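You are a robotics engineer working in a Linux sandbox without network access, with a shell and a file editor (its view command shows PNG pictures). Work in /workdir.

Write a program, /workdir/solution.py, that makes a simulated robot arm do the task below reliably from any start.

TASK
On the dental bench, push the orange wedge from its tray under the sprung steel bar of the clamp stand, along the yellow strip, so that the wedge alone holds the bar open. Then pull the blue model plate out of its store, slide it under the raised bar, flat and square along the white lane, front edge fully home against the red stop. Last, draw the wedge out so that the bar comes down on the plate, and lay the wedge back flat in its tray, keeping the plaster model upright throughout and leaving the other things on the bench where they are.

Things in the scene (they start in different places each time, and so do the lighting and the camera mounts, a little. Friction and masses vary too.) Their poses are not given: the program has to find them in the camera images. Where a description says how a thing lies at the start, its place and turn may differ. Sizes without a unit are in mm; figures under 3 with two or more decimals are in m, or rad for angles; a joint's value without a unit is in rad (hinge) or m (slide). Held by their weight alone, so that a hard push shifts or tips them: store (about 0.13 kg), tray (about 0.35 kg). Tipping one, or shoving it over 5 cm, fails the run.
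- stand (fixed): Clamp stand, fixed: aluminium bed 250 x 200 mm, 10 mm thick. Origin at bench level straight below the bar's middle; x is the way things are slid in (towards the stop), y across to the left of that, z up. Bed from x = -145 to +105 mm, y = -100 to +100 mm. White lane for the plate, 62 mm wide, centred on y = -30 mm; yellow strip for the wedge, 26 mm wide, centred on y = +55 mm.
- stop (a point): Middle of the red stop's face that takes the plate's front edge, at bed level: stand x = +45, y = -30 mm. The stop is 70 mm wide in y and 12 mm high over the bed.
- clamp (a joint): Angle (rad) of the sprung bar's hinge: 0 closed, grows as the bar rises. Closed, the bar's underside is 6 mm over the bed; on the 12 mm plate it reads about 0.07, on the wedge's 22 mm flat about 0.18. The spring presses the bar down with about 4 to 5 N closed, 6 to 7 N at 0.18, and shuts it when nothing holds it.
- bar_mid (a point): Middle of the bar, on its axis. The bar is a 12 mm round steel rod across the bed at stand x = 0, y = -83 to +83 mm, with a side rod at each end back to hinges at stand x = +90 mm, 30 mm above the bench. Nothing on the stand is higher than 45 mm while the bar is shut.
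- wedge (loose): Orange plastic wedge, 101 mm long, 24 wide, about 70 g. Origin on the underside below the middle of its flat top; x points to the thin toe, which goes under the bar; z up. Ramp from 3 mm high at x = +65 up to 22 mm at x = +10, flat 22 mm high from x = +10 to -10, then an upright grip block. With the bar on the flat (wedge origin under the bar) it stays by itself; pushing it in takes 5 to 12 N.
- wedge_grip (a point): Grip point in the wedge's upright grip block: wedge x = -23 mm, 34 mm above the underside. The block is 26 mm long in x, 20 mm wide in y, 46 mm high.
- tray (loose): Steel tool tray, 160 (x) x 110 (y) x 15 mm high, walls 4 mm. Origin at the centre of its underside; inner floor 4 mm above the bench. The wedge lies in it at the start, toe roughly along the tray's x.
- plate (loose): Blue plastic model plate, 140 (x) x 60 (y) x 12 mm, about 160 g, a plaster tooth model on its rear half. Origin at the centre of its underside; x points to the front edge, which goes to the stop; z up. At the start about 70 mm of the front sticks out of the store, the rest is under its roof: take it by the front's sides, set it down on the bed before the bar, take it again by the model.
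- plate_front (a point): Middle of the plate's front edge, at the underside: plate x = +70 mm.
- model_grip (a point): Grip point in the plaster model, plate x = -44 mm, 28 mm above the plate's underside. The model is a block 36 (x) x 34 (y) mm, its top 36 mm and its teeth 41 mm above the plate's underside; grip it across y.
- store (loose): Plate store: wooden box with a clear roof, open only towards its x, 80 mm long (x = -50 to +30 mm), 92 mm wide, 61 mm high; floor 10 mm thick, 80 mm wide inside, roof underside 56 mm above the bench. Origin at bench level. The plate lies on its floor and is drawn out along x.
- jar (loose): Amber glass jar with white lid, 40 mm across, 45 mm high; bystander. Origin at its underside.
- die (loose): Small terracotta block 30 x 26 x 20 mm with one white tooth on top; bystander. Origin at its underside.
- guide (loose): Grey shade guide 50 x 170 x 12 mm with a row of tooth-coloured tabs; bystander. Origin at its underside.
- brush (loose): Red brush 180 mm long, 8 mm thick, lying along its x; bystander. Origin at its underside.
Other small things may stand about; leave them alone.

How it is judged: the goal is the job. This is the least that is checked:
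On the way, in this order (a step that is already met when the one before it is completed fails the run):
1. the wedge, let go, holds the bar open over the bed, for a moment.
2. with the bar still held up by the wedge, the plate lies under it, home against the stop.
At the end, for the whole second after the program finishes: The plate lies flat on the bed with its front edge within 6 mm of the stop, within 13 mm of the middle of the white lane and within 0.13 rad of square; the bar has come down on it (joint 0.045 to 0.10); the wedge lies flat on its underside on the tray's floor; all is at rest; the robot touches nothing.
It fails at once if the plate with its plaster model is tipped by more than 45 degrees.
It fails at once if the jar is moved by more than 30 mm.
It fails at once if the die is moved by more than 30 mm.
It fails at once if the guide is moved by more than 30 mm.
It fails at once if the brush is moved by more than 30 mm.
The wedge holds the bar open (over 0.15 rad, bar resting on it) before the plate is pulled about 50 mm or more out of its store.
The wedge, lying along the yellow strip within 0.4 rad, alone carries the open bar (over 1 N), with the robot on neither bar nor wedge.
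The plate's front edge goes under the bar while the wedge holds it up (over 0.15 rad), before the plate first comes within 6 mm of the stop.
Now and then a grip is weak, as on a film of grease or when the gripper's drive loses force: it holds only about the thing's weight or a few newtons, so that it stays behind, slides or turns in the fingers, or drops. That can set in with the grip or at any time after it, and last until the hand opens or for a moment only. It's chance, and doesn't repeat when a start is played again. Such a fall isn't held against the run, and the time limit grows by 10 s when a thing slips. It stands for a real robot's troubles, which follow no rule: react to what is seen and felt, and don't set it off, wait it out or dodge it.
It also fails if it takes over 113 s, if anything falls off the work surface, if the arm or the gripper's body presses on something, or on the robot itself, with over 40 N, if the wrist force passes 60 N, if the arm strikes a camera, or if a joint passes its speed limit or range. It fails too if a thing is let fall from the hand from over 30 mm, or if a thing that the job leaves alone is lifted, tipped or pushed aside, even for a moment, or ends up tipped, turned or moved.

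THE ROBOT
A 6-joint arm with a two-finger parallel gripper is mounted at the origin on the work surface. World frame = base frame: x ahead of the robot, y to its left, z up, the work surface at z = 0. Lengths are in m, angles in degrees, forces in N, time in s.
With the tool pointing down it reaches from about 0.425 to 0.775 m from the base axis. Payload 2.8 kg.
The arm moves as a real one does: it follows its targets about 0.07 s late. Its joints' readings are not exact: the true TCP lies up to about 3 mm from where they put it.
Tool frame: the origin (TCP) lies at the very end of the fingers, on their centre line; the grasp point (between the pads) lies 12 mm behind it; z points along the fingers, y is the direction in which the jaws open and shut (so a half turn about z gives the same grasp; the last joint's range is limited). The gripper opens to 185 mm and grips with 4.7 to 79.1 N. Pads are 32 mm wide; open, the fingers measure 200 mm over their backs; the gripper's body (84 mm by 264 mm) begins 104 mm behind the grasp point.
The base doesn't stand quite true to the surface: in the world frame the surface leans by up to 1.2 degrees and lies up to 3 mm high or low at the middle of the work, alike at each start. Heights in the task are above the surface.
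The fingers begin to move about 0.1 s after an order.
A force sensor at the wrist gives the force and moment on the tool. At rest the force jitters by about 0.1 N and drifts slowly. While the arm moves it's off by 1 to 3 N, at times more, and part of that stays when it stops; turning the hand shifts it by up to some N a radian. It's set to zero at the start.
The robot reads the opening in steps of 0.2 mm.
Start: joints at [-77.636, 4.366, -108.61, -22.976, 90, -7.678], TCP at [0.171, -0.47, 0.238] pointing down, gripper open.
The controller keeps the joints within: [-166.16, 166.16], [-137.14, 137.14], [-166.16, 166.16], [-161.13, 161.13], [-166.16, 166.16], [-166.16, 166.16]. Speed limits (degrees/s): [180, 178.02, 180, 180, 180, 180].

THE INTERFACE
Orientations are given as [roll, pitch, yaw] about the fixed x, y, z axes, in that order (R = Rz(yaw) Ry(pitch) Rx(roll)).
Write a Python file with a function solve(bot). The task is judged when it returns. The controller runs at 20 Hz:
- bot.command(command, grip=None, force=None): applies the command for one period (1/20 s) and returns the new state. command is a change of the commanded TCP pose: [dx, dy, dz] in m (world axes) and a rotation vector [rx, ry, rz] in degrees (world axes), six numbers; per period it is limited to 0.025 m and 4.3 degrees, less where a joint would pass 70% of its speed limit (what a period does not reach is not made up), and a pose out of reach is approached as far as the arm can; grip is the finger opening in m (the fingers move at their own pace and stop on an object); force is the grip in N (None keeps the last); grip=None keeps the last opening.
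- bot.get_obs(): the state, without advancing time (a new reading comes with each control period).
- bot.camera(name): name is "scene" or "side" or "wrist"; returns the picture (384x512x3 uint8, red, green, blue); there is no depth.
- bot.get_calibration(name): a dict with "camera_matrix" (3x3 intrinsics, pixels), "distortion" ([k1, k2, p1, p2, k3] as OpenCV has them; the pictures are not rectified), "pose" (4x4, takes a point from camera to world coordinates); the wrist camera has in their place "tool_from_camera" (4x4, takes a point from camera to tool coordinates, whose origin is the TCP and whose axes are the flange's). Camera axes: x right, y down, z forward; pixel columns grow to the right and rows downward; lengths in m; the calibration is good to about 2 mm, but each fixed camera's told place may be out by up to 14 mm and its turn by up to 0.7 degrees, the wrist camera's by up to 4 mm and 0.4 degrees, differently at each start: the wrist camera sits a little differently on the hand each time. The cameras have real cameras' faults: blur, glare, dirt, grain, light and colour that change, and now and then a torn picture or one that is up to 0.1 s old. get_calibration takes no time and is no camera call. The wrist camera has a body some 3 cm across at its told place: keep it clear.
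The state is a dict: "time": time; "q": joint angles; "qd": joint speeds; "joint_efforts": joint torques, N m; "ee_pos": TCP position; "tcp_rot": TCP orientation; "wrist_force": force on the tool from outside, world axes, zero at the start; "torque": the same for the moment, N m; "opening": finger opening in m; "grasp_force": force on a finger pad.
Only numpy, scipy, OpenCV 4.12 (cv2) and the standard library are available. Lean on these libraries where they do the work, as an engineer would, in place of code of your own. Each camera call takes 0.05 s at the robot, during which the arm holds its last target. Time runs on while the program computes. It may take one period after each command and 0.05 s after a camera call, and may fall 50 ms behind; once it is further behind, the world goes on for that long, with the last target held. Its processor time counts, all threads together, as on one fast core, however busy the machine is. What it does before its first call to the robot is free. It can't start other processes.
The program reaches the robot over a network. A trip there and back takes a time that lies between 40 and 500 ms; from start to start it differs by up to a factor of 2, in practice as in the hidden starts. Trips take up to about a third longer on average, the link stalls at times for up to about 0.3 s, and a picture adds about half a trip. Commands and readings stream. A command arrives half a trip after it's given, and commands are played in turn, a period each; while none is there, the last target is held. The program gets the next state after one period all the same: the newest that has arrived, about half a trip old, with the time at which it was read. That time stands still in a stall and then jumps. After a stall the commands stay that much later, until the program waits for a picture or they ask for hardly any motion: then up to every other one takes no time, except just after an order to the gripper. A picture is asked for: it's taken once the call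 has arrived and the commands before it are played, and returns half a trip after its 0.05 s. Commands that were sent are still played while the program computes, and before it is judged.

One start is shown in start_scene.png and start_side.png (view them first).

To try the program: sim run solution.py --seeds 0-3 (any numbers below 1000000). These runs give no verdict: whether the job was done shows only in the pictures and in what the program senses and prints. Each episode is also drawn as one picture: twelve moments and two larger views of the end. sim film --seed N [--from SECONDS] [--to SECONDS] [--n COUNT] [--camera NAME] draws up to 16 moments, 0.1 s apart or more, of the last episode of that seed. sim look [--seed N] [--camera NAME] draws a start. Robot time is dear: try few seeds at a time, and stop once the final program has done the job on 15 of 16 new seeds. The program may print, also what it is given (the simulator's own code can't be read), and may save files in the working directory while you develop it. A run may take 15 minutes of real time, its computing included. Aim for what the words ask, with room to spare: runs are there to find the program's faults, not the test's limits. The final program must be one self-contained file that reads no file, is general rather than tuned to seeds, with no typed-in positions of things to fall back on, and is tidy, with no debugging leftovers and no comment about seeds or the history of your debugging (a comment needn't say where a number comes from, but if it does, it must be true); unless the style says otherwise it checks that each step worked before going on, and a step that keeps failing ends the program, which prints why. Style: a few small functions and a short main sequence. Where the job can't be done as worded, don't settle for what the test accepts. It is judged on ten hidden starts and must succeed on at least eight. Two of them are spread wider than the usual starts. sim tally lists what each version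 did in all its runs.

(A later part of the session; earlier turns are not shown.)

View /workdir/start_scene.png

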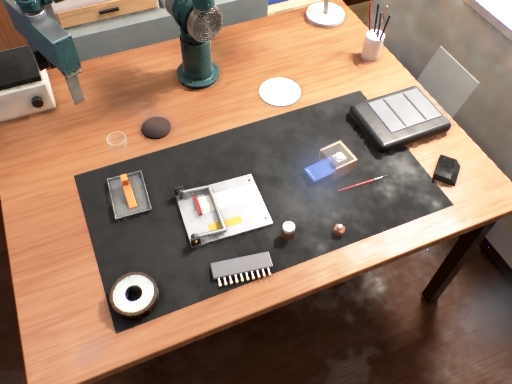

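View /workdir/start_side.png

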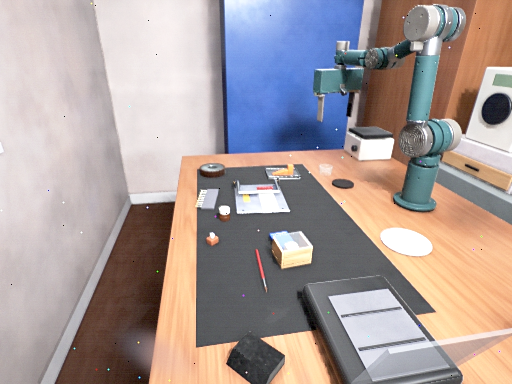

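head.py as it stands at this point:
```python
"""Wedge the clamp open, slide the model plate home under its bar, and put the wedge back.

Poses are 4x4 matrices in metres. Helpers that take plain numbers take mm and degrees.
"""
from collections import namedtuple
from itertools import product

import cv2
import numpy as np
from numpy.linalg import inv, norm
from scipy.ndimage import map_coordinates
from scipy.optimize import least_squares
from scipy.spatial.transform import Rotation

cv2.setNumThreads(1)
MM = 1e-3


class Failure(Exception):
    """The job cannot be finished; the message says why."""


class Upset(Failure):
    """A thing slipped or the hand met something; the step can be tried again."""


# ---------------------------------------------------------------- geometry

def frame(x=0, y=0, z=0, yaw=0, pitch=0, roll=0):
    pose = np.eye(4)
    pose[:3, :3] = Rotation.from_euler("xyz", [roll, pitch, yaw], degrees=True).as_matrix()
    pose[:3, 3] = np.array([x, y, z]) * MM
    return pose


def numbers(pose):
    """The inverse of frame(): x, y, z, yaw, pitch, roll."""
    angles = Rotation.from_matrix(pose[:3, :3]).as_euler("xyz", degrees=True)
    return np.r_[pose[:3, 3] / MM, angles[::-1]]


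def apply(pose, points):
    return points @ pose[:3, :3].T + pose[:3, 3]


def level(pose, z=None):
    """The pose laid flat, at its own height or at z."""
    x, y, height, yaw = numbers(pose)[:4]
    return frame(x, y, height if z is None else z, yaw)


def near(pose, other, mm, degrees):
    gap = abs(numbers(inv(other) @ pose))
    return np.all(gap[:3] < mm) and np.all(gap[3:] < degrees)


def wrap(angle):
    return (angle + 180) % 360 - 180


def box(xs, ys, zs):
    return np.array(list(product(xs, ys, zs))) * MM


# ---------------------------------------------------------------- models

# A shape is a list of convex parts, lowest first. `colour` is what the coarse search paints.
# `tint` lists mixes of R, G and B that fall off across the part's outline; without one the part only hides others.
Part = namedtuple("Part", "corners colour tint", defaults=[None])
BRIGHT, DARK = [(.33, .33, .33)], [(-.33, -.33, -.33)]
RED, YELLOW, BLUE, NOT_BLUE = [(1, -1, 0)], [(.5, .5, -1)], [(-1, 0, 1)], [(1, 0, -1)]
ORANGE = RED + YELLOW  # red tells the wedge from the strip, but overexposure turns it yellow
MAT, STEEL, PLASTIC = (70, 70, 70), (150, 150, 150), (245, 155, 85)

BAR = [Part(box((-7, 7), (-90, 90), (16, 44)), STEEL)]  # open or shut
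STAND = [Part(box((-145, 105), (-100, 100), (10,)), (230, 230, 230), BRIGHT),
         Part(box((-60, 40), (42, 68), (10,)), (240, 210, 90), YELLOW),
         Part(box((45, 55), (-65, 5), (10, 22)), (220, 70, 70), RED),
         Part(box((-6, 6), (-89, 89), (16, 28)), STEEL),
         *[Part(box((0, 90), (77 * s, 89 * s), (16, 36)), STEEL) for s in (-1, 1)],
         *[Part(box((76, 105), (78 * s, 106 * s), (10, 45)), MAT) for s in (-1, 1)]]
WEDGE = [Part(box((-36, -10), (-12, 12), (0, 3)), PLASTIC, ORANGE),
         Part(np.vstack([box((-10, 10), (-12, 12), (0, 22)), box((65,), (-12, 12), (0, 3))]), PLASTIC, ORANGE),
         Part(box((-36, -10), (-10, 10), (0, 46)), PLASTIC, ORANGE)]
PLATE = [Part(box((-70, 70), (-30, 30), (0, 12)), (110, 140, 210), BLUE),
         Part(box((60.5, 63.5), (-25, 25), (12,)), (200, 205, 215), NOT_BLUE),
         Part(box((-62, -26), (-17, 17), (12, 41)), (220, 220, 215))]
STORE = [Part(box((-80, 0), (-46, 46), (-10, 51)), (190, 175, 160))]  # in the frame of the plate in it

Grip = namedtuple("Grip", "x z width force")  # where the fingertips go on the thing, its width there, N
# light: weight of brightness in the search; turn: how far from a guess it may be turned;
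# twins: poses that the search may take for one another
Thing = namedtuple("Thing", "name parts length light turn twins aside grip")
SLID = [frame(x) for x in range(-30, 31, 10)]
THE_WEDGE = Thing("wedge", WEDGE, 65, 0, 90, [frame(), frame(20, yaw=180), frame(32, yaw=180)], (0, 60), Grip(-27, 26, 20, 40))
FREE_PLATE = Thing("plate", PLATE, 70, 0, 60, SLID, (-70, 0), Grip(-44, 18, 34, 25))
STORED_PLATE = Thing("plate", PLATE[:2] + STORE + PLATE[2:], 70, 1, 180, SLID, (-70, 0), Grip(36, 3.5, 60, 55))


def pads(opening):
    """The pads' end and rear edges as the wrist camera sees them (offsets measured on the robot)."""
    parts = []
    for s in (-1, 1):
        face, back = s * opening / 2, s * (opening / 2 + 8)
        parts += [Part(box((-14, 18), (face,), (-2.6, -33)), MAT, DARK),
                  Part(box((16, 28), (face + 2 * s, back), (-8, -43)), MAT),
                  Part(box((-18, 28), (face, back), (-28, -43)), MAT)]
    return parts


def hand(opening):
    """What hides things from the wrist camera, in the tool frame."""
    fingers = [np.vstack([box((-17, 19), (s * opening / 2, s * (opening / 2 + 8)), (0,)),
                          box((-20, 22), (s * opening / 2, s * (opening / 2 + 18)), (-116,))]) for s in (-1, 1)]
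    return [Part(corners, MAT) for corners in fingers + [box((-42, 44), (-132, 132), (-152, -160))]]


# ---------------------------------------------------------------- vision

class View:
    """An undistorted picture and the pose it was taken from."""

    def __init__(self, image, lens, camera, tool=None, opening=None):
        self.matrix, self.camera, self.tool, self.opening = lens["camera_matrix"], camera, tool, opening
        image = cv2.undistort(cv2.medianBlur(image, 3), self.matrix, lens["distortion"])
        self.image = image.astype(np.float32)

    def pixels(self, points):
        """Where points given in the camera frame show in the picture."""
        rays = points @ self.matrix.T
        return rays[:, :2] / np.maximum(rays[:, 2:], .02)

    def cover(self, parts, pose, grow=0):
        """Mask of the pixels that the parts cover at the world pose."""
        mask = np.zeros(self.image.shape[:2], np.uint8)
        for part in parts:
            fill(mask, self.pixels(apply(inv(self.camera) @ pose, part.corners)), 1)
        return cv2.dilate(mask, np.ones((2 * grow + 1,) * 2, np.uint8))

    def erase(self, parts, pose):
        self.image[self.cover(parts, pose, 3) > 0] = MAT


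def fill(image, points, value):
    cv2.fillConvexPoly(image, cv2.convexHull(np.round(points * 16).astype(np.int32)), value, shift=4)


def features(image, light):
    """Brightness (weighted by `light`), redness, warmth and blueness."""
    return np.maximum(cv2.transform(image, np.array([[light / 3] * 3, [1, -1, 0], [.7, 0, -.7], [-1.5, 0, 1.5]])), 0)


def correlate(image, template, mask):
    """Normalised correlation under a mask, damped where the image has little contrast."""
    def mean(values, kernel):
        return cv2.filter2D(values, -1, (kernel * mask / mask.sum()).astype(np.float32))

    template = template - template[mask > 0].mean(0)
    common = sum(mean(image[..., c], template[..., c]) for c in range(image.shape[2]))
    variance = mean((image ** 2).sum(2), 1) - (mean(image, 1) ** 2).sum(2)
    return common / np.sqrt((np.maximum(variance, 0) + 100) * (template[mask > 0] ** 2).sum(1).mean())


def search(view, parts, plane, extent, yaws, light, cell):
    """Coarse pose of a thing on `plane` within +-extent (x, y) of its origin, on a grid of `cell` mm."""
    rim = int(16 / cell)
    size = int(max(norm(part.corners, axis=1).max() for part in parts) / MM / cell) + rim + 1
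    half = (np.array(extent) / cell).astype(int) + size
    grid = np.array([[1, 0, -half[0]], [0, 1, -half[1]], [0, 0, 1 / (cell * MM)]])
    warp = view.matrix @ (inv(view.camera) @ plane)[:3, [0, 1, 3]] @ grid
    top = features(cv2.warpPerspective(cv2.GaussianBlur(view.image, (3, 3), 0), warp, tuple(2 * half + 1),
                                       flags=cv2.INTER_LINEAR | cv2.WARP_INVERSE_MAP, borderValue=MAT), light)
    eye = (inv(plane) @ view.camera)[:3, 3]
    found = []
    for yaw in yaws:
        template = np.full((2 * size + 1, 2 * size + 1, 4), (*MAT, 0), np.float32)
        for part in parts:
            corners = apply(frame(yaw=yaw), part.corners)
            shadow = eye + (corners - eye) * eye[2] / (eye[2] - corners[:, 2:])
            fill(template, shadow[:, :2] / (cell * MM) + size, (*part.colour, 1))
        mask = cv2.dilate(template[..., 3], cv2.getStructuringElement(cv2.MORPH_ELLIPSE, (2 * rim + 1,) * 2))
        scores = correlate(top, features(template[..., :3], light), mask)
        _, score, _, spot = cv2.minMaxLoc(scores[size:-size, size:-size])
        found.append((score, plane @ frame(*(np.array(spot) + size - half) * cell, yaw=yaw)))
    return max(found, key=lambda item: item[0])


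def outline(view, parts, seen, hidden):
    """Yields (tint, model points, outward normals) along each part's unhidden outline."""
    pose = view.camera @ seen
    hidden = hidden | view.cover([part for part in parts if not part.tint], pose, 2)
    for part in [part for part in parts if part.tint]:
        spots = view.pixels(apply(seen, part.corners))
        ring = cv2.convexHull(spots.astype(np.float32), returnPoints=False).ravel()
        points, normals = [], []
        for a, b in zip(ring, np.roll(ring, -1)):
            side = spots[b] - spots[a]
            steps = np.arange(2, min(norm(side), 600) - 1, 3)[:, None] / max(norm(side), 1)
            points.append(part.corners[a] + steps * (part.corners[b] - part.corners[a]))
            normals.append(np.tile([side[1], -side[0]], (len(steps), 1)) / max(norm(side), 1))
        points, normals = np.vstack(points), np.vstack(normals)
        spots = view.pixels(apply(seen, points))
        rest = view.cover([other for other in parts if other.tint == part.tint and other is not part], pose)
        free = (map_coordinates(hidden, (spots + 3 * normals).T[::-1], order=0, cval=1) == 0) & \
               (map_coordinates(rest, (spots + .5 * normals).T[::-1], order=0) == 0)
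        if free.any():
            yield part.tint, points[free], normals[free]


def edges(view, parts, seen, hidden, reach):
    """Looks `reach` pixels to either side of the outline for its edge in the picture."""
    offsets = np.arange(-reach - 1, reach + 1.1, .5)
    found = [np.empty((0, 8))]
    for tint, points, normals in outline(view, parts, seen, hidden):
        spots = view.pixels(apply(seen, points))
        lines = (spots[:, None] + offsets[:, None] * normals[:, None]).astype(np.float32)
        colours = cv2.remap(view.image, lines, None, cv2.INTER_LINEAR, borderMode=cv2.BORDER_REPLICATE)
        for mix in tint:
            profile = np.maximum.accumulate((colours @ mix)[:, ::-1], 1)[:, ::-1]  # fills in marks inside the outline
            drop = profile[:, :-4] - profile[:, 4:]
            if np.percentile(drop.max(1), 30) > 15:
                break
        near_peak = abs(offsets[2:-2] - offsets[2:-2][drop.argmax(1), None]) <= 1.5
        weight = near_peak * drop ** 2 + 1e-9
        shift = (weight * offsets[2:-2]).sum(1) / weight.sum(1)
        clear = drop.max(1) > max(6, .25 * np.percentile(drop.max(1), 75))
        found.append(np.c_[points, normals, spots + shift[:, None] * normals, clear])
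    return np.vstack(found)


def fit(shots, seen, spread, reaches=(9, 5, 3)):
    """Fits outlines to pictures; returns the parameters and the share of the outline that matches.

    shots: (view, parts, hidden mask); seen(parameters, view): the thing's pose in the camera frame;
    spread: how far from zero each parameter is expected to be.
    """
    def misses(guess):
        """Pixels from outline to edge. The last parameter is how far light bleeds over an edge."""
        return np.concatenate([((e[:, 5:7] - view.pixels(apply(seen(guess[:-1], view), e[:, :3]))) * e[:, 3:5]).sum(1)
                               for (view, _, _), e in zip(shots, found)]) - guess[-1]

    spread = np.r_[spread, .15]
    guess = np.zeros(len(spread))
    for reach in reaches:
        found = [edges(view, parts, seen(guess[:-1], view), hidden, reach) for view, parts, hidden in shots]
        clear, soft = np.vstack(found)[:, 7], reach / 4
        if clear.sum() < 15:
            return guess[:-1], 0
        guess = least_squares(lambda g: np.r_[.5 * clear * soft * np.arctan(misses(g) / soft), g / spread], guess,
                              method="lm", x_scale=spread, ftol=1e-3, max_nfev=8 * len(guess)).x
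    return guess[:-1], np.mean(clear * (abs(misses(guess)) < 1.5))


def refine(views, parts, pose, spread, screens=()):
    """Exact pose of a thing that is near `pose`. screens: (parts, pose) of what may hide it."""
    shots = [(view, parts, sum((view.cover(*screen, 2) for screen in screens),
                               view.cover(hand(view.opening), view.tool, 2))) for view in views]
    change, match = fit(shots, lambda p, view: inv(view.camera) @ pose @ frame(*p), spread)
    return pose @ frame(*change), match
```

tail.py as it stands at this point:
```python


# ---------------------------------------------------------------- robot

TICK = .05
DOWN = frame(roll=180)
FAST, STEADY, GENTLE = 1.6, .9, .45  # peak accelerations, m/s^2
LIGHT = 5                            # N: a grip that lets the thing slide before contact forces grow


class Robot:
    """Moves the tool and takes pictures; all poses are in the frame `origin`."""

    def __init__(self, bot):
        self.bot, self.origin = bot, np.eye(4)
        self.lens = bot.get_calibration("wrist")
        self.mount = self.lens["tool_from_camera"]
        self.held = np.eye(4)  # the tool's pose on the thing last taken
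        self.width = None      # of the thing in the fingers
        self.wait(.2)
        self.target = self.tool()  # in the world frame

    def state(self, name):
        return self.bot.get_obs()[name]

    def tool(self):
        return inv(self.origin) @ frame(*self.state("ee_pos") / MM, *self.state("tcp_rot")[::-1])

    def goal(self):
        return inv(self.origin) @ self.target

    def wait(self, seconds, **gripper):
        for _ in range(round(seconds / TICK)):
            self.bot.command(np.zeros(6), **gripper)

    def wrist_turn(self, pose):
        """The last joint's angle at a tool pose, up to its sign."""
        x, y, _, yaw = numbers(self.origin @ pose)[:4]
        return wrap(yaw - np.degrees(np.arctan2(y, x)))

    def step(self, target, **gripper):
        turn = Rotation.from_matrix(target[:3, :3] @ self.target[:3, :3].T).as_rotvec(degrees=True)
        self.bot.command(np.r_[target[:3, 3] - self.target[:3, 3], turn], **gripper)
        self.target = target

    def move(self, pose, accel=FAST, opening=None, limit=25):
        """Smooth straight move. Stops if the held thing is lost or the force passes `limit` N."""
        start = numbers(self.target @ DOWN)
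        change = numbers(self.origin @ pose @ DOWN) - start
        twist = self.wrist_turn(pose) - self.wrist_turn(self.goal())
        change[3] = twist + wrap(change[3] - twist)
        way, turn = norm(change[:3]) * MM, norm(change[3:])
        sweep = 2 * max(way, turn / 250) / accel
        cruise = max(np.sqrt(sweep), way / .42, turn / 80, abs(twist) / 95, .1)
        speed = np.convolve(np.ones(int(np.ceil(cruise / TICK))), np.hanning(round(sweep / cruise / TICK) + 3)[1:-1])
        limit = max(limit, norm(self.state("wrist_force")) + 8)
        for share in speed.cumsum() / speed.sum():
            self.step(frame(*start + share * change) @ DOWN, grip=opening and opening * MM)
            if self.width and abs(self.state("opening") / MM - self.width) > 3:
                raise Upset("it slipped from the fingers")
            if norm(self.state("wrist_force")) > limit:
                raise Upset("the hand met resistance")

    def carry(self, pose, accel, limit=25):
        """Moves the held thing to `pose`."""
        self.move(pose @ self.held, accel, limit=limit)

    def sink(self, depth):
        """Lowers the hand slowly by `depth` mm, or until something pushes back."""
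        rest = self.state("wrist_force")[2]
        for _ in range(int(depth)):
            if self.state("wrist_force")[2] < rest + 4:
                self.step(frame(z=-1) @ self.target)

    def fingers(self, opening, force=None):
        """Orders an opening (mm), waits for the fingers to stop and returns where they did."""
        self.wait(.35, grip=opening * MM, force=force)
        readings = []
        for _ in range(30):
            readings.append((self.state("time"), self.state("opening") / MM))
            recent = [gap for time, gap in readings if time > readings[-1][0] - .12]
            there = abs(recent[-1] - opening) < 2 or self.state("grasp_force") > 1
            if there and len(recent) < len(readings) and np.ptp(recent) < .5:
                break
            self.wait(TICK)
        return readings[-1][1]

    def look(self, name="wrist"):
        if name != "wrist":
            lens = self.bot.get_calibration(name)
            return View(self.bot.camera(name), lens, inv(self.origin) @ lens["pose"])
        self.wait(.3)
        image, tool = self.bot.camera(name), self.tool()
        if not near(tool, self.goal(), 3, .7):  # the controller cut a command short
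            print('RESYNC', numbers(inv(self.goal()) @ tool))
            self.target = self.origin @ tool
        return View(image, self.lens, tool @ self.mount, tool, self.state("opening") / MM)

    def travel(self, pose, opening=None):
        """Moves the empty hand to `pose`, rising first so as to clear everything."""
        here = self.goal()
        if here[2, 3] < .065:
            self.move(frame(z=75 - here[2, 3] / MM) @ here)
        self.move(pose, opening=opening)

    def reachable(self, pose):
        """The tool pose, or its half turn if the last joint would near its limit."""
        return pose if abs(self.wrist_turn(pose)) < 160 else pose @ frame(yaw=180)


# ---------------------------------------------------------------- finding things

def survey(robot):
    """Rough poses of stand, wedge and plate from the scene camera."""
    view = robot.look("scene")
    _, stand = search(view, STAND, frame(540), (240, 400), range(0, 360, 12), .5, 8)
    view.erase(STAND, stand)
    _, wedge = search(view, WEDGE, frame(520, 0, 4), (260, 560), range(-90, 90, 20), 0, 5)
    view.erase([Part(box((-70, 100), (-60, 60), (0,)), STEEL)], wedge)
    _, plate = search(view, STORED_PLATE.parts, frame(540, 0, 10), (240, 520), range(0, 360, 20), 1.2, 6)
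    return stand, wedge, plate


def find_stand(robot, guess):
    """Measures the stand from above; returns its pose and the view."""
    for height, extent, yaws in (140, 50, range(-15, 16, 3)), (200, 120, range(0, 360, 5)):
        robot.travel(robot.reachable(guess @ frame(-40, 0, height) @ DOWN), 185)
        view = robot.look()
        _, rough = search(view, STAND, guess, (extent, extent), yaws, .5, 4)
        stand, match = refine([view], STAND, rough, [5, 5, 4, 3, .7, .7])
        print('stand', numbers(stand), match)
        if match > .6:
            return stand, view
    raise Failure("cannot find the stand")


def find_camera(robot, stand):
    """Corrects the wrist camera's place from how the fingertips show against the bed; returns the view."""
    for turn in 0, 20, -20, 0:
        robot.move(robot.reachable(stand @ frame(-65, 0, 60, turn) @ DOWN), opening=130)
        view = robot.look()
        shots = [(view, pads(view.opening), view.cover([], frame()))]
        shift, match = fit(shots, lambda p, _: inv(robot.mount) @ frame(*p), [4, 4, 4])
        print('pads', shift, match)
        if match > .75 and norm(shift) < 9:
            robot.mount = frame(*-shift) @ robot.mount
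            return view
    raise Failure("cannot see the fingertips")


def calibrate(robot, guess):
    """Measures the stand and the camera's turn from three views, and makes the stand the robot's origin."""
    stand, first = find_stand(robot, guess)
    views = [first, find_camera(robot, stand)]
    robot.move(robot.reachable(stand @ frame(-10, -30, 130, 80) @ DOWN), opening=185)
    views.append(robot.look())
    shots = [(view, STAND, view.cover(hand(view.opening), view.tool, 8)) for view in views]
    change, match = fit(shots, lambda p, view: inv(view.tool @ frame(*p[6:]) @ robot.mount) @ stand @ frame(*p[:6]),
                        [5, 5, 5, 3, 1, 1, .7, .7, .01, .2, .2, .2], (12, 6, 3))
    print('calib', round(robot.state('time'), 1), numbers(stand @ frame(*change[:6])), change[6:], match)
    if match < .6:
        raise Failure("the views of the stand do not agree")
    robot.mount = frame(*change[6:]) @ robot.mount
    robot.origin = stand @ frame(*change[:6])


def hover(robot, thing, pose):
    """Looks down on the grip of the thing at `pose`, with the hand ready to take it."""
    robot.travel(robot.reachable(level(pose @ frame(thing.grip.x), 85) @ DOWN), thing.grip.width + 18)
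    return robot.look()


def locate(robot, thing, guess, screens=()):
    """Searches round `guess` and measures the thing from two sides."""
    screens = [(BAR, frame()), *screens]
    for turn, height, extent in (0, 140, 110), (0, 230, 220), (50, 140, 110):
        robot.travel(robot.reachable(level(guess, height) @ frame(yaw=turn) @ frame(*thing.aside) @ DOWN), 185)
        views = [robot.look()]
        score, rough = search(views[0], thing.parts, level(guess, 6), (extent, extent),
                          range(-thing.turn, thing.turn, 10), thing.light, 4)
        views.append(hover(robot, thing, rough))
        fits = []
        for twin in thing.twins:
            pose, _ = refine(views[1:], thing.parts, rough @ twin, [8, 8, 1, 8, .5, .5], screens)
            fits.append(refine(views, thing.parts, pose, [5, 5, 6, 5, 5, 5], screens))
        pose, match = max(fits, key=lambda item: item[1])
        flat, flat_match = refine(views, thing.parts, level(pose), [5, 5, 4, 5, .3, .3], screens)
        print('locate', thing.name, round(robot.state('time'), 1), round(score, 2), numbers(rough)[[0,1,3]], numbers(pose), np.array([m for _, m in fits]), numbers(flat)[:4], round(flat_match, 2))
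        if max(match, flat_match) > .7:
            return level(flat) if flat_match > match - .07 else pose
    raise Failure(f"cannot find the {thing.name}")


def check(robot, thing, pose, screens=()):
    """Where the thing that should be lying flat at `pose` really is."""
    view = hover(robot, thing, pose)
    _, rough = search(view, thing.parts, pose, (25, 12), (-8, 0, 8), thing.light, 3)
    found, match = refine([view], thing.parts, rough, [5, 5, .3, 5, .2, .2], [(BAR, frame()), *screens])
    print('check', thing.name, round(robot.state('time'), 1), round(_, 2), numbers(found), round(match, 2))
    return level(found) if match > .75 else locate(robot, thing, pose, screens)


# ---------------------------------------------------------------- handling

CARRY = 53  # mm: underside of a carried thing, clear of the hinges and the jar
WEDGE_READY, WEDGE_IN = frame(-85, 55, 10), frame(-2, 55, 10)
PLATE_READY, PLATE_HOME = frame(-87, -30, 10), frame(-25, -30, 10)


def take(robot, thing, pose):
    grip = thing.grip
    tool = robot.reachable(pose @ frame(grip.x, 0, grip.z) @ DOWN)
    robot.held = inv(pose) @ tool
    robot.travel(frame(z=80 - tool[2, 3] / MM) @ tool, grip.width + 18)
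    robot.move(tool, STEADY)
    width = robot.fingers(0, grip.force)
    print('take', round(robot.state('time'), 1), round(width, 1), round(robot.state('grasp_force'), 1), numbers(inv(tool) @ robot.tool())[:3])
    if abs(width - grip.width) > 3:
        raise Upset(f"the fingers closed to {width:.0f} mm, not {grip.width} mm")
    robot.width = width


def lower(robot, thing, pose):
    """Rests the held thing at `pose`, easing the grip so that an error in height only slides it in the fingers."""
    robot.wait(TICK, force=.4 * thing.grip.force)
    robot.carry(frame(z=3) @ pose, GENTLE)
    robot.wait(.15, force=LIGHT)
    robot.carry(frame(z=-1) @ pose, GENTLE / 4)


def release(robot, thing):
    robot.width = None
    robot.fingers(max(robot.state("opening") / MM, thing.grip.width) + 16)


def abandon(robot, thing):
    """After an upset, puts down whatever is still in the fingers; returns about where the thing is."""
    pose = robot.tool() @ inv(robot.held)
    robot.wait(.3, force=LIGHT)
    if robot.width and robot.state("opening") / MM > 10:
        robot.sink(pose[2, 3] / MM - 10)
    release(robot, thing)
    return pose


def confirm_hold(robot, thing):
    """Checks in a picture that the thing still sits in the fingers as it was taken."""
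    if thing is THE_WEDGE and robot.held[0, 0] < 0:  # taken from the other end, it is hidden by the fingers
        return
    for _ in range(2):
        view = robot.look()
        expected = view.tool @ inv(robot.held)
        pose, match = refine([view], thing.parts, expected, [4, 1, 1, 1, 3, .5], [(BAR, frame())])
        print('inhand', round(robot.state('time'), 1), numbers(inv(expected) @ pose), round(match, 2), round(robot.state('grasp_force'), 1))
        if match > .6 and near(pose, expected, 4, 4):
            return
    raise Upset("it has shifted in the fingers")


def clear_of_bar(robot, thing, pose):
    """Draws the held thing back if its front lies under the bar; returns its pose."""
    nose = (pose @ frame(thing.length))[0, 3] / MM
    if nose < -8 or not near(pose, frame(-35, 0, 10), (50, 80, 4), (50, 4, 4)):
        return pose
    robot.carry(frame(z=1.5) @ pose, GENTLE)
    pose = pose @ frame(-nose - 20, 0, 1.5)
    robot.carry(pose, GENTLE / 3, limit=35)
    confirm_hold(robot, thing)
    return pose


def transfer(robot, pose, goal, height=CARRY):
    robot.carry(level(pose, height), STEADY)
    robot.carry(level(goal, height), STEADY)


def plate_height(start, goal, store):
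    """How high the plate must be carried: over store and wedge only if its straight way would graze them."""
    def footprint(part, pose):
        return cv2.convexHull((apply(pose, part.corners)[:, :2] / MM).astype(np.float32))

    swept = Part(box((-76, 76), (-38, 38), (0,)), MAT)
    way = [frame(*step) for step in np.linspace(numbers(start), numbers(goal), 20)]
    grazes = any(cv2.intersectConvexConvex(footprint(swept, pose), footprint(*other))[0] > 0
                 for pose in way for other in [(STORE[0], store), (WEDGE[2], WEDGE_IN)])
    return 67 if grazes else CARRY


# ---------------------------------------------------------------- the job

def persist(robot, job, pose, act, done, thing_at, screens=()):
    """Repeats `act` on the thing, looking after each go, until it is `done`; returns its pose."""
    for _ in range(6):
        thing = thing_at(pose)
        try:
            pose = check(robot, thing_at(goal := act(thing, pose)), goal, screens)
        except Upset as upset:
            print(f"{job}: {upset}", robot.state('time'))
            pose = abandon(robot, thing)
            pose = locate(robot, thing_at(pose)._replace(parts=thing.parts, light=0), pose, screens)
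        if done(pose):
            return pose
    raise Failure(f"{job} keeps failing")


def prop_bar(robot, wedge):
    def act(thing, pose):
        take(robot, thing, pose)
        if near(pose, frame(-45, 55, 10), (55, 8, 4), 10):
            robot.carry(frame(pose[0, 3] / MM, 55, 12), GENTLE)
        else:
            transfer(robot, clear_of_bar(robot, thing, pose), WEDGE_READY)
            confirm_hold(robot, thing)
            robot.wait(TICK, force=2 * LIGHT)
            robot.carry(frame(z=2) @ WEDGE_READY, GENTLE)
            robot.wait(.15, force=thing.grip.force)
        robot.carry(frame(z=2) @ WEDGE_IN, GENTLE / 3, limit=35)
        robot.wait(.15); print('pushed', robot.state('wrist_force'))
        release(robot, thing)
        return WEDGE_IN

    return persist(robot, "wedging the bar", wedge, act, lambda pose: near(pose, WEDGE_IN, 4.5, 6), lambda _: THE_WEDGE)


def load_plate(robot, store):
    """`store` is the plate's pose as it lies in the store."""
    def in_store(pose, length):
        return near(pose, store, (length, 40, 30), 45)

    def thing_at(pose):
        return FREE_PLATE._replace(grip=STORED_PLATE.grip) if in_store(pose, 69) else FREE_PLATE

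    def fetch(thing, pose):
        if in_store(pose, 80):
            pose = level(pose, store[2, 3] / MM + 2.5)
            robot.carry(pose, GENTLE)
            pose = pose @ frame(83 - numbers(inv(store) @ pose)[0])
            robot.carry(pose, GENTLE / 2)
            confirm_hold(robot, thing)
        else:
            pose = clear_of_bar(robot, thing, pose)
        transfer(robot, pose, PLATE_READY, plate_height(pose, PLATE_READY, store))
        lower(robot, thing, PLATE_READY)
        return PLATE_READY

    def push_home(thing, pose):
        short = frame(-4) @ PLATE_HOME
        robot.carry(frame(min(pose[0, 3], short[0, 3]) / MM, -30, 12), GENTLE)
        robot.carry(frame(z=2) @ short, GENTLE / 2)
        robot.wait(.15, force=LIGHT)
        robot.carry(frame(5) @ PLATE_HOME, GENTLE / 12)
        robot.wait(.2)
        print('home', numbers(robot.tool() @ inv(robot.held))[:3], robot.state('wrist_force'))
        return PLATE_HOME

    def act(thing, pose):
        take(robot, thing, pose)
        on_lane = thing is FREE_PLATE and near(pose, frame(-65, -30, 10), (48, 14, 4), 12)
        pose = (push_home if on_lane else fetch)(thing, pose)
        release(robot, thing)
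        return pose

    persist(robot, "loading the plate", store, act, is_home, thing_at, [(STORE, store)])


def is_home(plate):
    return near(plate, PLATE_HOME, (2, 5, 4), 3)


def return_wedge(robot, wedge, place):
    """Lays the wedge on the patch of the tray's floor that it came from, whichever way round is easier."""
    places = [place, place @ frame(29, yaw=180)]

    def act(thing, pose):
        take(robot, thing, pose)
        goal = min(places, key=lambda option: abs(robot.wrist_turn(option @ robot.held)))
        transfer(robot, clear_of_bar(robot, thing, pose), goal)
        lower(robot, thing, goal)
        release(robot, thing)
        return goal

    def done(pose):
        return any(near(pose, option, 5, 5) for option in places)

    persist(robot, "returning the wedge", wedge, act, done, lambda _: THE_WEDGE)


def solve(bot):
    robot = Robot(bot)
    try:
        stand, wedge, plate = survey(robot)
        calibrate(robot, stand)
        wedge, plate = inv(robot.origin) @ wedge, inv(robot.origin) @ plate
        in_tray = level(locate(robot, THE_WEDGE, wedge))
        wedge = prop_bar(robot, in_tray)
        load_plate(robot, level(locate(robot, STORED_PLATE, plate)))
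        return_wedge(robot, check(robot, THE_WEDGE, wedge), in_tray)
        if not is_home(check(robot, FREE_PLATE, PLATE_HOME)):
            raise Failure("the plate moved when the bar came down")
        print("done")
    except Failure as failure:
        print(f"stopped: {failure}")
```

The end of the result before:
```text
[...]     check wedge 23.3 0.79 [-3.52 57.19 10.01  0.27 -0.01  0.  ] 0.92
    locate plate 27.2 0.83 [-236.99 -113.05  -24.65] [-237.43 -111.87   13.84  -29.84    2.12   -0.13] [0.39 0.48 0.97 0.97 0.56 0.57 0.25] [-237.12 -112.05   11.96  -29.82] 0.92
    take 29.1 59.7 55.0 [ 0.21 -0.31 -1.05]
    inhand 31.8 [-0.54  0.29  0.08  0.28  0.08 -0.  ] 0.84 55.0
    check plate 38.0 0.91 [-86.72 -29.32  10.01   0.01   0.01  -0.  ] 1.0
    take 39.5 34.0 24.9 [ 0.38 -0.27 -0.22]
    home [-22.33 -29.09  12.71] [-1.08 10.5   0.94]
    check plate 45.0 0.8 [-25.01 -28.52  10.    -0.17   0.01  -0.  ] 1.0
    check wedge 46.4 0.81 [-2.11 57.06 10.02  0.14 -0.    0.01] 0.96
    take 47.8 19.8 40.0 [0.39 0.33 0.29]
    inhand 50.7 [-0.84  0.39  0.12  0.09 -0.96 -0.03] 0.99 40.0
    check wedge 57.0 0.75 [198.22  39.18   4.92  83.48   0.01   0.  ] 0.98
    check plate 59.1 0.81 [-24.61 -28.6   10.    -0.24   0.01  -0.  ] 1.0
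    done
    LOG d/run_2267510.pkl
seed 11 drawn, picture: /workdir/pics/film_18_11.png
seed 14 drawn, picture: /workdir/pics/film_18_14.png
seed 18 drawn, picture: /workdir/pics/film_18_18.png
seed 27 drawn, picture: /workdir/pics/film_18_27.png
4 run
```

```bash
cd /workdir; cat > tr.py <<'E'
import pickle,sys,numpy as np
np.set_printoptions(precision=1,suppress=True,linewidth=200)
L=pickle.load(open(f'd/run_{sys.argv[1]}.pkl','rb')); R=np.array(sys.argv[2:],float).reshape(-1,2)
for o,k in L['traj']:
    if any(a<o['time']<b for a,b in R): print(round(o['time'],2),o['ee_pos']*1e3,o['wrist_force'],round(o['grasp_force'],1),round(o['opening']*1e3,1),k)
E
python3 tr.py 2267753 14.3 15.6 20.3 21.4; sim film --seed 18 --from 14.4 --to 21.6 --n 16 --camera wrist
```

```text
14.37 [ 545.4 -314.7   34.1] [ 1.5 -0.1 -0.1] 0.0 33.8 {}
14.42 [ 545.5 -314.7   34.1] [ 1.7  0.  -0. ] 0.0 26.4 {}
14.47 [ 545.5 -314.7   34.1] [ 2.   0.  -0.1] 40.0 19.8 {}
14.51 [ 545.5 -314.7   34.1] [ 1.6 -0.   0.2] 40.0 19.8 {}
14.56 [ 545.5 -314.7   34.1] [ 1.6 -0.1  0.1] 40.0 19.8 {}
14.61 [ 545.5 -314.7   34.1] [ 1.6 -0.1  0. ] 40.0 19.8 {'grip': None}
14.66 [ 545.5 -314.7   34.1] [ 1.9  0.  -0.3] 40.0 19.8 {'grip': None}
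14.69 [ 545.5 -314.7   34.1] [ 1.5 -0.1 -0.3] 12.7 20.0 {'grip': None}
14.74 [ 545.5 -314.7   34.1] [ 1.5 -0.1 -0.1] 4.5 20.0 {'grip': None}
14.82 [ 545.5 -314.7   34.1] [ 1.5 -0.  -0.7] 3.9 20.0 {'grip': None}
14.85 [ 545.5 -314.7   34.3] [ 1.7  0.1 -0.5] 3.8 20.0 {'grip': None}
14.92 [ 545.7 -314.8   34.8] [ 1.7 -0.1 -1. ] 3.8 20.0 {'grip': None}
14.95 [ 545.9 -315.    35.4] [ 1.6  0.2 -1.2] 3.8 20.0 {'grip': None}
14.98 [ 546.1 -315.1   36.5] [ 2.  -0.2 -0.3] 3.8 20.0 {'grip': None}
15.07 [ 544.6 -314.1   39.9] [ 2.  -0.3 -0.9] 3.8 20.0 {'grip': None}
15.11 [ 543.6 -313.3   42.8] [ 1.1 -0.  -1.5] 3.8 20.0 {'grip': None}
15.14 [ 543.3 -313.1   46.2] [ 1.6  0.6 -2. ] 3.8 20.0 {'grip': None}
15.17 [ 543.4 -313.2   49.4] [ 2.1 -0.  -1.4] 3.8 19.8 {'grip': None}
15.26 [ 544.6 -314.    62.4] [ 1.5  0.4 -0.1] 0.0 4.3 {'grip': None}
15.31 [ 545.1 -314.4   68.8] [1.9 0.1 0.4] 0.0 1.5 {'force': 5}
15.34 [ 545.4 -314.7   72.4] [ 1.4 -0.1  0.5] 0.0 0.7 {'force': 5}
15.39 [ 545.9 -315.    76.7] [ 1.3 -0.3  0.7] 0.0 0.4 {'force': 5}
15.45 [ 546.3 -315.3   79.4] [1.8 0.2 1.2] 0.0 0.4 {'force': 5}
15.47 [ 546.3 -315.3   79.8] [1.5 0.1 1. ] 0.0 0.6 {'force': 5}
15.53 [ 546.1 -315.2   79.7] [ 1.6  0.3 -0.2] 0.0 0.6 {'force': 5}
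20.33 [ 544.4 -313.4   29.6] [ 1.8  0.  -0. ] 0.0 37.8 {'grip': 0.0, 'force': 40}
20.36 [ 544.4 -313.4   29.5] [ 1.9 -0.  -0. ] 0.0 35.9 {'grip': 0.0, 'force': 40}
20.41 [ 544.3 -313.3   29.4] [1.8 0.4 0.1] 0.0 29.2 {}
20.48 [ 544.1 -313.2   29.3] [1.9 0.2 1.4] 40.0 19.8 {}
20.53 [ 544.1 -313.2   29.3] [ 2.2 -0.1  1.6] 40.0 19.8 {}
20.57 [ 544.1 -313.2   29.3] [ 2.3 -0.1  1.8] 40.0 19.8 {'grip': None}
20.61 [ 544.1 -313.2   29.3] [2.4 0.  1.9] 40.0 19.8 {'grip': None}
20.66 [ 544.1 -313.2   29.3] [ 1.8 -0.5  1.5] 40.0 19.8 {'grip': None}
20.73 [ 544.  -313.2   29.2] [ 2.1 -0.1  0.6] 4.1 20.0 {'grip': None}
20.77 [ 543.8 -313.    29. ] [2.  0.  0.2] 2.4 20.0 {'grip': None}
20.83 [ 543.7 -312.9   28.9] [ 1.7  0.2 -1. ] 2.2 20.0 {'grip': None}
20.88 [ 543.9 -313.1   29.8] [ 1.5 -0.  -0.8] 2.2 20.0 {'grip': None}
20.93 [ 543.8 -313.    31.1] [ 1.7  0.  -0.3] 2.2 20.0 {'grip': None}
20.94 [ 543.5 -312.8   31.7] [ 1.4  0.1 -0.9] 2.2 20.0 {'grip': None}
20.99 [ 542.4 -311.9   34.2] [ 0.7 -0.3 -1.7] 2.2 20.0 {'grip': None}
21.07 [ 541.2 -311.1   42.2] [ 0.9  0.5 -1.9] 2.2 20.0 {'grip': None}
21.12 [ 541.6 -311.3   49.4] [ 1.3  0.1 -1.2] 2.2 20.0 {'grip': None}
21.17 [ 542.1 -311.7   55.8] [1.6 0.3 0. ] 0.0 12.7 {'grip': None}
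21.22 [ 542.7 -312.2   63.3] [1.2 0.2 0.3] 0.0 4.5 {'force': 5}
21.28 [ 543.4 -312.7   71.5] [1.3 0.7 1.7] 0.0 1.1 {'force': 5}
21.32 [ 543.6 -312.8   74.6] [1.2 0.9 1.5] 0.0 0.6 {'force': 5}
21.33 [ 543.8 -313.    75.9] [1.4 0.1 1.8] 0.0 0.4 {'force': 5}
21.38 [ 544.1 -313.2   78.4] [ 1.6 -0.5  1.1] 0.0 0.6 {'force': 5}
picture: /workdir/pics/part_0_18.png
```

View /workdir/pics/part_0_18.png

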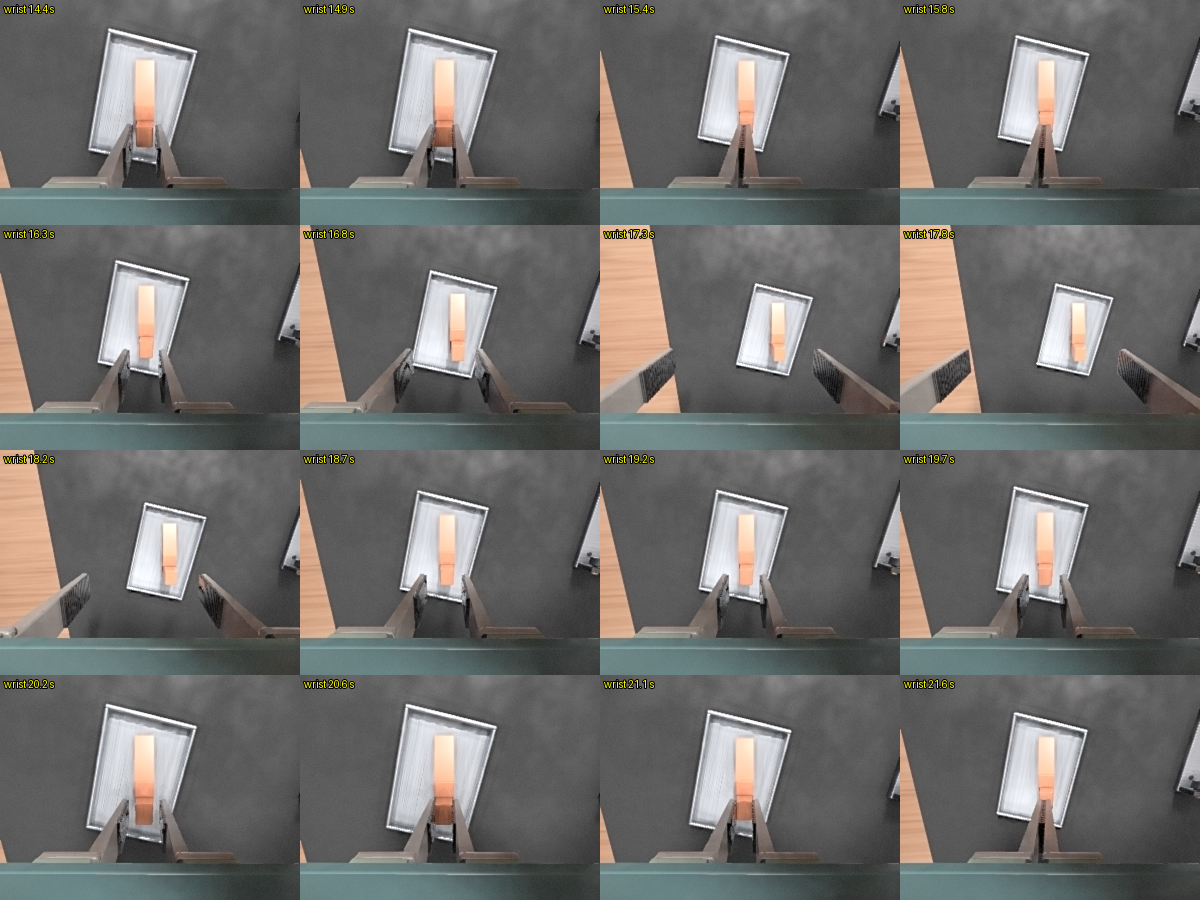

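```bash
cd /workdir; python3 - <<'E'
s=open('head.py').read()
a=s.index("Grip = namedtuple"); b=s.index("def pads(")
s=s[:a]+'''Grip = namedtuple("Grip", "pose width force")  # fingertips in the thing's frame, mm between the pads, N
BY_BLOCK, BY_FRONT, BY_MODEL = Grip(frame(-27, 0, 26), 20, 40), Grip(frame(36, 0, 3.5), 60, 55), Grip(frame(-44, 0, 18), 34, 25)

# nose: x of the front end; light: weight of brightness in the search; turn: how far it may be turned from a guess;
# twins: poses the search may mistake for one another; sides: how it lies if it falls over; aside: place of the first look
Thing = namedtuple("Thing", "name parts grip nose light turn twins sides aside")
THE_WEDGE = Thing("wedge", WEDGE, BY_BLOCK, nose=65, light=0, turn=90,
                  twins=[frame(), frame(20, yaw=180), frame(32, yaw=180)],
                  sides=[frame(z=12, roll=90), frame(z=12, roll=-90)], aside=frame(0, 60))
FREE_PLATE = Thing("plate", PLATE, BY_MODEL, nose=70, light=0, turn=60,
                   twins=[frame(x) for x in range(-30, 31, 10)], sides=[], aside=frame(-70))
STORED_PLATE = FREE_PLATE._replace(parts=PLATE[:2] + STORE + PLATE[2:], grip=BY_FRONT, light=1.2, turn=180)


'''+s[b:]
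open('head.py','w').write(s)

s=open('tail.py').read()
a=s.index("def survey("); b=s.index("def find_stand(")
s=s[:a]+s[b:]
s=s.replace('''def calibrate(robot, guess):
    """Measures the stand and the camera's turn from three views, and makes the stand the robot's origin."""
    stand, first = find_stand(robot, guess)
''','''def calibrate(robot, scene):
    """Measures the stand and the camera's turn from three views, and makes the stand the robot's origin."""
    guess = search(scene, STAND, frame(540), (240, 400), range(0, 360, 12), .5, 8)[1]
    scene.erase(STAND, guess)
    stand, first = find_stand(robot, guess)
''')
s=s.replace("level(pose @ frame(thing.grip.x), 85)","level(pose @ frame(thing.grip.pose[0, 3] / MM), 85)")
a=s.index("def locate("); b=s.index("def check(")
s=s[:a]+'''def best_fit(views, thing, starts, screens):
    """The best (pose, match) from several starting poses; the thing may be tilted."""
    starts = [refine(views[-1:], thing.parts, pose, [8, 8, 1, 8, .5, .5], screens)[0] for pose in starts]
    return max((refine(views, thing.parts, pose, [5, 5, 6, 5, 5, 5], screens) for pose in starts), key=by_score)


def locate(robot, thing, guess, screens=()):
    """Searches round `guess` and measures the thing from two sides."""
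    screens = [(BAR, frame()), *screens]
    for turn, height, extent in (0, 140, 110), (0, 230, 220), (50, 140, 110):
        robot.travel(robot.reachable(level(guess, height) @ frame(yaw=turn) @ thing.aside @ DOWN), 185)
        views = [robot.look()]
        rough, score = search(views[0], thing.parts, level(guess, 6), (extent, extent),
                          range(-thing.turn, thing.turn, 10), thing.light, 4)
        views.append(hover(robot, thing, rough))
        pose, match = best_fit(views, thing, [rough @ twin for twin in thing.twins], screens)
        flat, flat_match = refine(views, thing.parts, level(pose), [5, 5, 4, 5, .3, .3], screens)
        fits = [(pose, match), (level(flat), flat_match + .07)]
        for side in thing.sides if match < .85 else []:
            fallen = [part._replace(corners=apply(side, part.corners)) for part in thing.parts]
            start = search(views[0], fallen, rough, (50, 50), range(0, 360, 10), 0, 4)[0] @ side
            fits.append(best_fit(views, thing, [start], screens))
        pose, match = max(fits, key=by_score)
        print('locate', thing.name, round(robot.state('time'), 1), round(score, 2), numbers(rough)[[0,1,3]], numbers(pose), np.array([m for _, m in fits]))
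        if match > .72:
            return pose
        guess = rough if score > .6 else guess
    raise Failure(f"cannot find the {thing.name}")


def seek(robot, scene, thing, z):
    """Finds a thing that lies flat at height z, going by the scene camera's likeliest places for it."""
    for _ in range(3):
        guess = search(scene, thing.parts, frame(530, 0, z), (250, 540), range(-thing.turn, thing.turn, 20), thing.light, 5.5)[0]
        scene.erase([Part(box((-70, 90), (-55, 55), (0,)), MAT)], guess)
        try:
            pose = locate(robot, thing, inv(robot.origin) @ guess)
            return level(pose, np.clip(pose[2, 3] / MM, z - 1.2, z + 1.2))
        except Failure:
            continue
    raise Failure(f"cannot find the {thing.name} anywhere on the bench")


'''+s[b:]
s=s.replace("_, rough = search(","rough, _ = search(").replace("range(0, 360, 12), .5, 8)[1]","range(0, 360, 12), .5, 8)[0]")
s=s.replace('''    grip = thing.grip
    tool = robot.reachable(pose @ frame(grip.x, 0, grip.z) @ DOWN)
''','''    grip = thing.grip
    tool = robot.reachable(pose @ grip.pose @ DOWN)
''')
s=s.replace("thing.length","thing.nose")
s=s.replace("locate(robot, thing_at(pose)._replace(parts=thing.parts, light=0), pose, screens)","locate(robot, thing_at(pose), pose, screens)")
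s=s.replace("grip=STORED_PLATE.grip","grip=BY_FRONT")
a=s.index("def prop_bar("); b=s.index("def load_plate(")
s=s[:a]+'''def wedge_at(robot, pose):
    """The wedge, with a grip to suit how it lies: if on its side, the block's ends with the hand leaning 45 degrees."""
    roll = numbers(pose)[5]
    if abs(roll) < 45:
        return THE_WEDGE
    up = np.sign(roll)
    grips = [frame(-23, 3 * up, 37.3, roll=-45 * up) @ frame(yaw=yaw) for yaw in (-90, 90)]
    return THE_WEDGE._replace(grip=Grip(min(grips, key=lambda g: abs(robot.wrist_turn(pose @ g @ DOWN))), 26, 50))


def lay_in_tray(robot, thing, pose, places):
    """Lays the held wedge on whichever of the places the wrist reaches more easily."""
    goal = min(places, key=lambda place: abs(robot.wrist_turn(place @ robot.held)))
    transfer(robot, clear_of_bar(robot, thing, pose), goal)
    lower(robot, thing, goal)
    return goal


def prop_bar(robot, places):
    def act(thing, pose):
        if thing is not THE_WEDGE:
            return lay_in_tray(robot, thing, pose, places)
        if near(pose, frame(-45, 55, 10), (55, 8, 4), 10):
            robot.carry(frame(pose[0, 3] / MM, 55, 12), GENTLE)
        else:
            transfer(robot, clear_of_bar(robot, thing, pose), WEDGE_READY)
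            confirm_hold(robot, thing)
            robot.wait(TICK, force=LIGHT)
            robot.carry(frame(z=2) @ WEDGE_READY, GENTLE)
            robot.wait(.15, force=thing.grip.force)
        robot.carry(frame(z=2) @ WEDGE_IN, GENTLE / 3, limit=35)
        robot.wait(.15); print('pushed', robot.state('wrist_force'))
        return WEDGE_IN

    return persist(robot, "wedging the bar", places[0], partial(wedge_at, robot), act, holds_bar)


def holds_bar(wedge):
    return near(wedge, WEDGE_IN, 4.5, 6)


'''+s[b:]
a=s.index("def persist("); b=s.index("def wedge_at(")
s=s[:a]+'''def persist(robot, job, pose, thing_at, act, done, screens=()):
    """Takes the thing, acts, lets go and looks, until the thing's pose is `done`; returns that pose."""
    for _ in range(6):
        thing = thing_at(pose)
        try:
            take(robot, thing, pose)
            pose = act(thing, pose)
            release(robot, thing)
            pose = check(robot, thing_at(pose), pose, screens)
        except Upset as upset:
            print(f"{job}: {upset}", robot.state('time'))
            pose = abandon(robot, thing)
            pose = locate(robot, thing_at(level(pose)), pose, screens)
        if done(pose):
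            return pose
    raise Failure(f"{job} keeps failing")


'''+s[b:]
s=s.replace('''        take(robot, thing, pose)
        on_lane = thing is FREE_PLATE and near(pose, frame(-65, -30, 10), (48, 14, 4), 12)
        pose = (push_home if on_lane else fetch)(thing, pose)
        release(robot, thing)
        return pose

    persist(robot, "loading the plate", store, act, is_home, thing_at, [(STORE, store)])''','''        on_lane = thing is FREE_PLATE and near(pose, frame(-65, -30, 10), (48, 14, 4), 12)
        return push_home(pose) if on_lane else fetch(thing, pose)

    persist(robot, "loading the plate", store, thing_at, act, is_home, [(STORE, store)])''').replace("def push_home(thing, pose)","def push_home(pose)")
a=s.index("def return_wedge(")
s=s[:a]+'''def return_wedge(robot, wedge, places):
    persist(robot, "returning the wedge", wedge, partial(wedge_at, robot), partial(lay_in_tray, robot, places=places),
            lambda pose: any(near(pose, place, 5, 5) for place in places))


def solve(bot):
    robot = Robot(bot)
    try:
        scene = robot.look("scene")
        calibrate(robot, scene)
        wedge = seek(robot, scene, THE_WEDGE, 4)
        places = [wedge, wedge @ frame(29, yaw=180)]  # its patch of the tray's floor, either way round
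        wedge = prop_bar(robot, places)
        load_plate(robot, seek(robot, scene, STORED_PLATE, 10))
        return_wedge(robot, check(robot, THE_WEDGE, wedge), places)
        if not is_home(check(robot, FREE_PLATE, PLATE_HOME)):
            raise Failure("the plate moved when the bar came down")
        print("done")
    except Failure as failure:
        print(f"stopped: {failure}")
'''
open('tail.py','w').write(s)
s=open('head.py').read()
s=s.replace("found.append((score, plane @ frame(*(np.array(spot) + size - half) * cell, yaw=yaw)))\n    return max(found, key=lambda item: item[0])","found.append((plane @ frame(*(np.array(spot) + size - half) * cell, yaw=yaw), score))\n    return max(found, key=by_score)")
s=s.replace("from itertools import product\n","from functools import partial\nfrom itertools import product\nfrom operator import itemgetter\n").replace("MM = 1e-3\n","MM = 1e-3\nby_score = itemgetter(1)\n")
s=s.replace('"""Coarse pose of a thing on','"""Coarse (pose, score) of a thing on')
open('head.py','w').write(s)
E
cat > stage1.py <<'E'

# ---- staged mishaps: wedge laid on its side, plate left part-way out of the store
_persist = persist
def persist(robot, job, pose, thing_at, act, done, screens=()):
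    state = {'n': 0}
    def staged(thing, p):
        state['n'] += 1
        if state['n'] == 1 and job == 'wedging the bar':
            release(robot, thing)
            up = UP
            g = [frame(-23, 3 * up, 37.3, roll=-45 * up) @ frame(yaw=y) for y in (-90, 90)]
            t = THE_WEDGE._replace(grip=Grip(min(g, key=lambda g: abs(robot.wrist_turn(p @ g @ DOWN))), 26, 50))
            take(robot, t, p); robot.carry(level(p, 60), STEADY)
            goal = SPOT @ frame(z=12, roll=90 * up)
            robot.carry(level(goal, 60), STEADY); robot.carry(frame(z=40) @ goal, STEADY); lower(robot, t, goal); release(robot, t)
            robot.move(frame(z=60) @ robot.goal()); robot.held = inv(level(goal) @ frame(20, 15)) @ robot.goal()
            raise Upset('staged')
        if state['n'] == 1 and job == 'loading the plate':
            robot.carry(p @ frame(z=1), GENTLE); robot.carry(p @ frame(PULL, 0, 1), GENTLE); release(robot, thing)
            robot.held = frame(-20) @ robot.held
            raise Upset('staged')
        return act(thing, p)
    return _persist(robot, job, pose, thing_at, staged, done, screens)
E
(cat head.py tail.py stage1.py devwrap.py; echo "UP=1; SPOT=frame(-95,-20,10,70); PULL=45") > dev.py; sim run dev.py --seeds 2
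```

```text
seed 2: stopped at 64.53 s: the arm or the gripper's body pressed on something with over 40 N (arm upper on table_c0) (64.53 s, 2.83 s of it while the program computed)
  peaks (forces smoothed over 0.04 s; joint_speed as a share of its limit): {'wrist_N': 37.2, 'joint_speed': 0.72}
  printed:
    stand [ 573.96 -116.36   -0.89 -102.25   -0.     -0.41] 0.9801136363636364
    pads [-5.83  1.4   1.  ] 0.9302325581395349
    calib 6.9 [ 575.34 -122.63    0.96 -102.16   -0.29   -0.49] [ 0.12 -0.47  0.   -0.03  0.05  0.08] 0.9547368421052631
    locate wedge 10.4 0.88 [290.81  26.33 102.16] [289.07  26.39   6.59 100.67   0.     0.  ] [0.98 1.03]
    take 11.8 19.8 40.0 [-0.19  0.4   0.09]
    take 15.9 25.2 50.0 [-0.9  -0.16  0.26]
    wedging the bar: staged 23.1583
    RESYNC [ 3.33  5.59 -0.58 -0.29  0.07  0.3 ]
    locate wedge 29.0 0.58 [-24.19  61.2   -9.99] [-24.4   54.05   3.99  -0.01  -3.88  -4.4 ] [0.86 0.83]
    take 30.9 0.4 0.2 [ 0.62 -1.33 -0.65]
    wedging the bar: the fingers closed to 0 mm, not 20 mm 30.9083
    locate wedge 35.5 0.61 [-11.76  55.54   0.02] [  3.43  55.     7.62 180.     0.     0.  ] [0.93 0.96]
    take 39.8 0.4 0.0 [ 0.3  -0.37  0.95]
    wedging the bar: the fingers closed to 0 mm, not 20 mm 39.7833
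    locate wedge 45.3 0.66 [-100.82  -49.48  110.03] [-109.47  -44.13   23.45   96.84    6.91   92.35] [0.49 0.55 0.96 0.54]
    take 48.1 25.6 49.4 [0.06 0.14 0.57]
    wedging the bar: the hand met resistance 53.8
    RESYNC [54.04 43.57 19.12 -5.27  2.17 -6.07]
    locate wedge 59.9 0.54 [252.76 -17.08 -92.83] [239.42 -22.02  20.13 -76.76  -2.77 -91.53] [0.33 0.43 0.57 0.97]
    take 63.2 25.1 49.7 [ 0.92 -0.77 -0.28]
    LOG d/run_2269485.pkl
seed 2 drawn, picture: /workdir/pics/film_19_2.png
1 run
```

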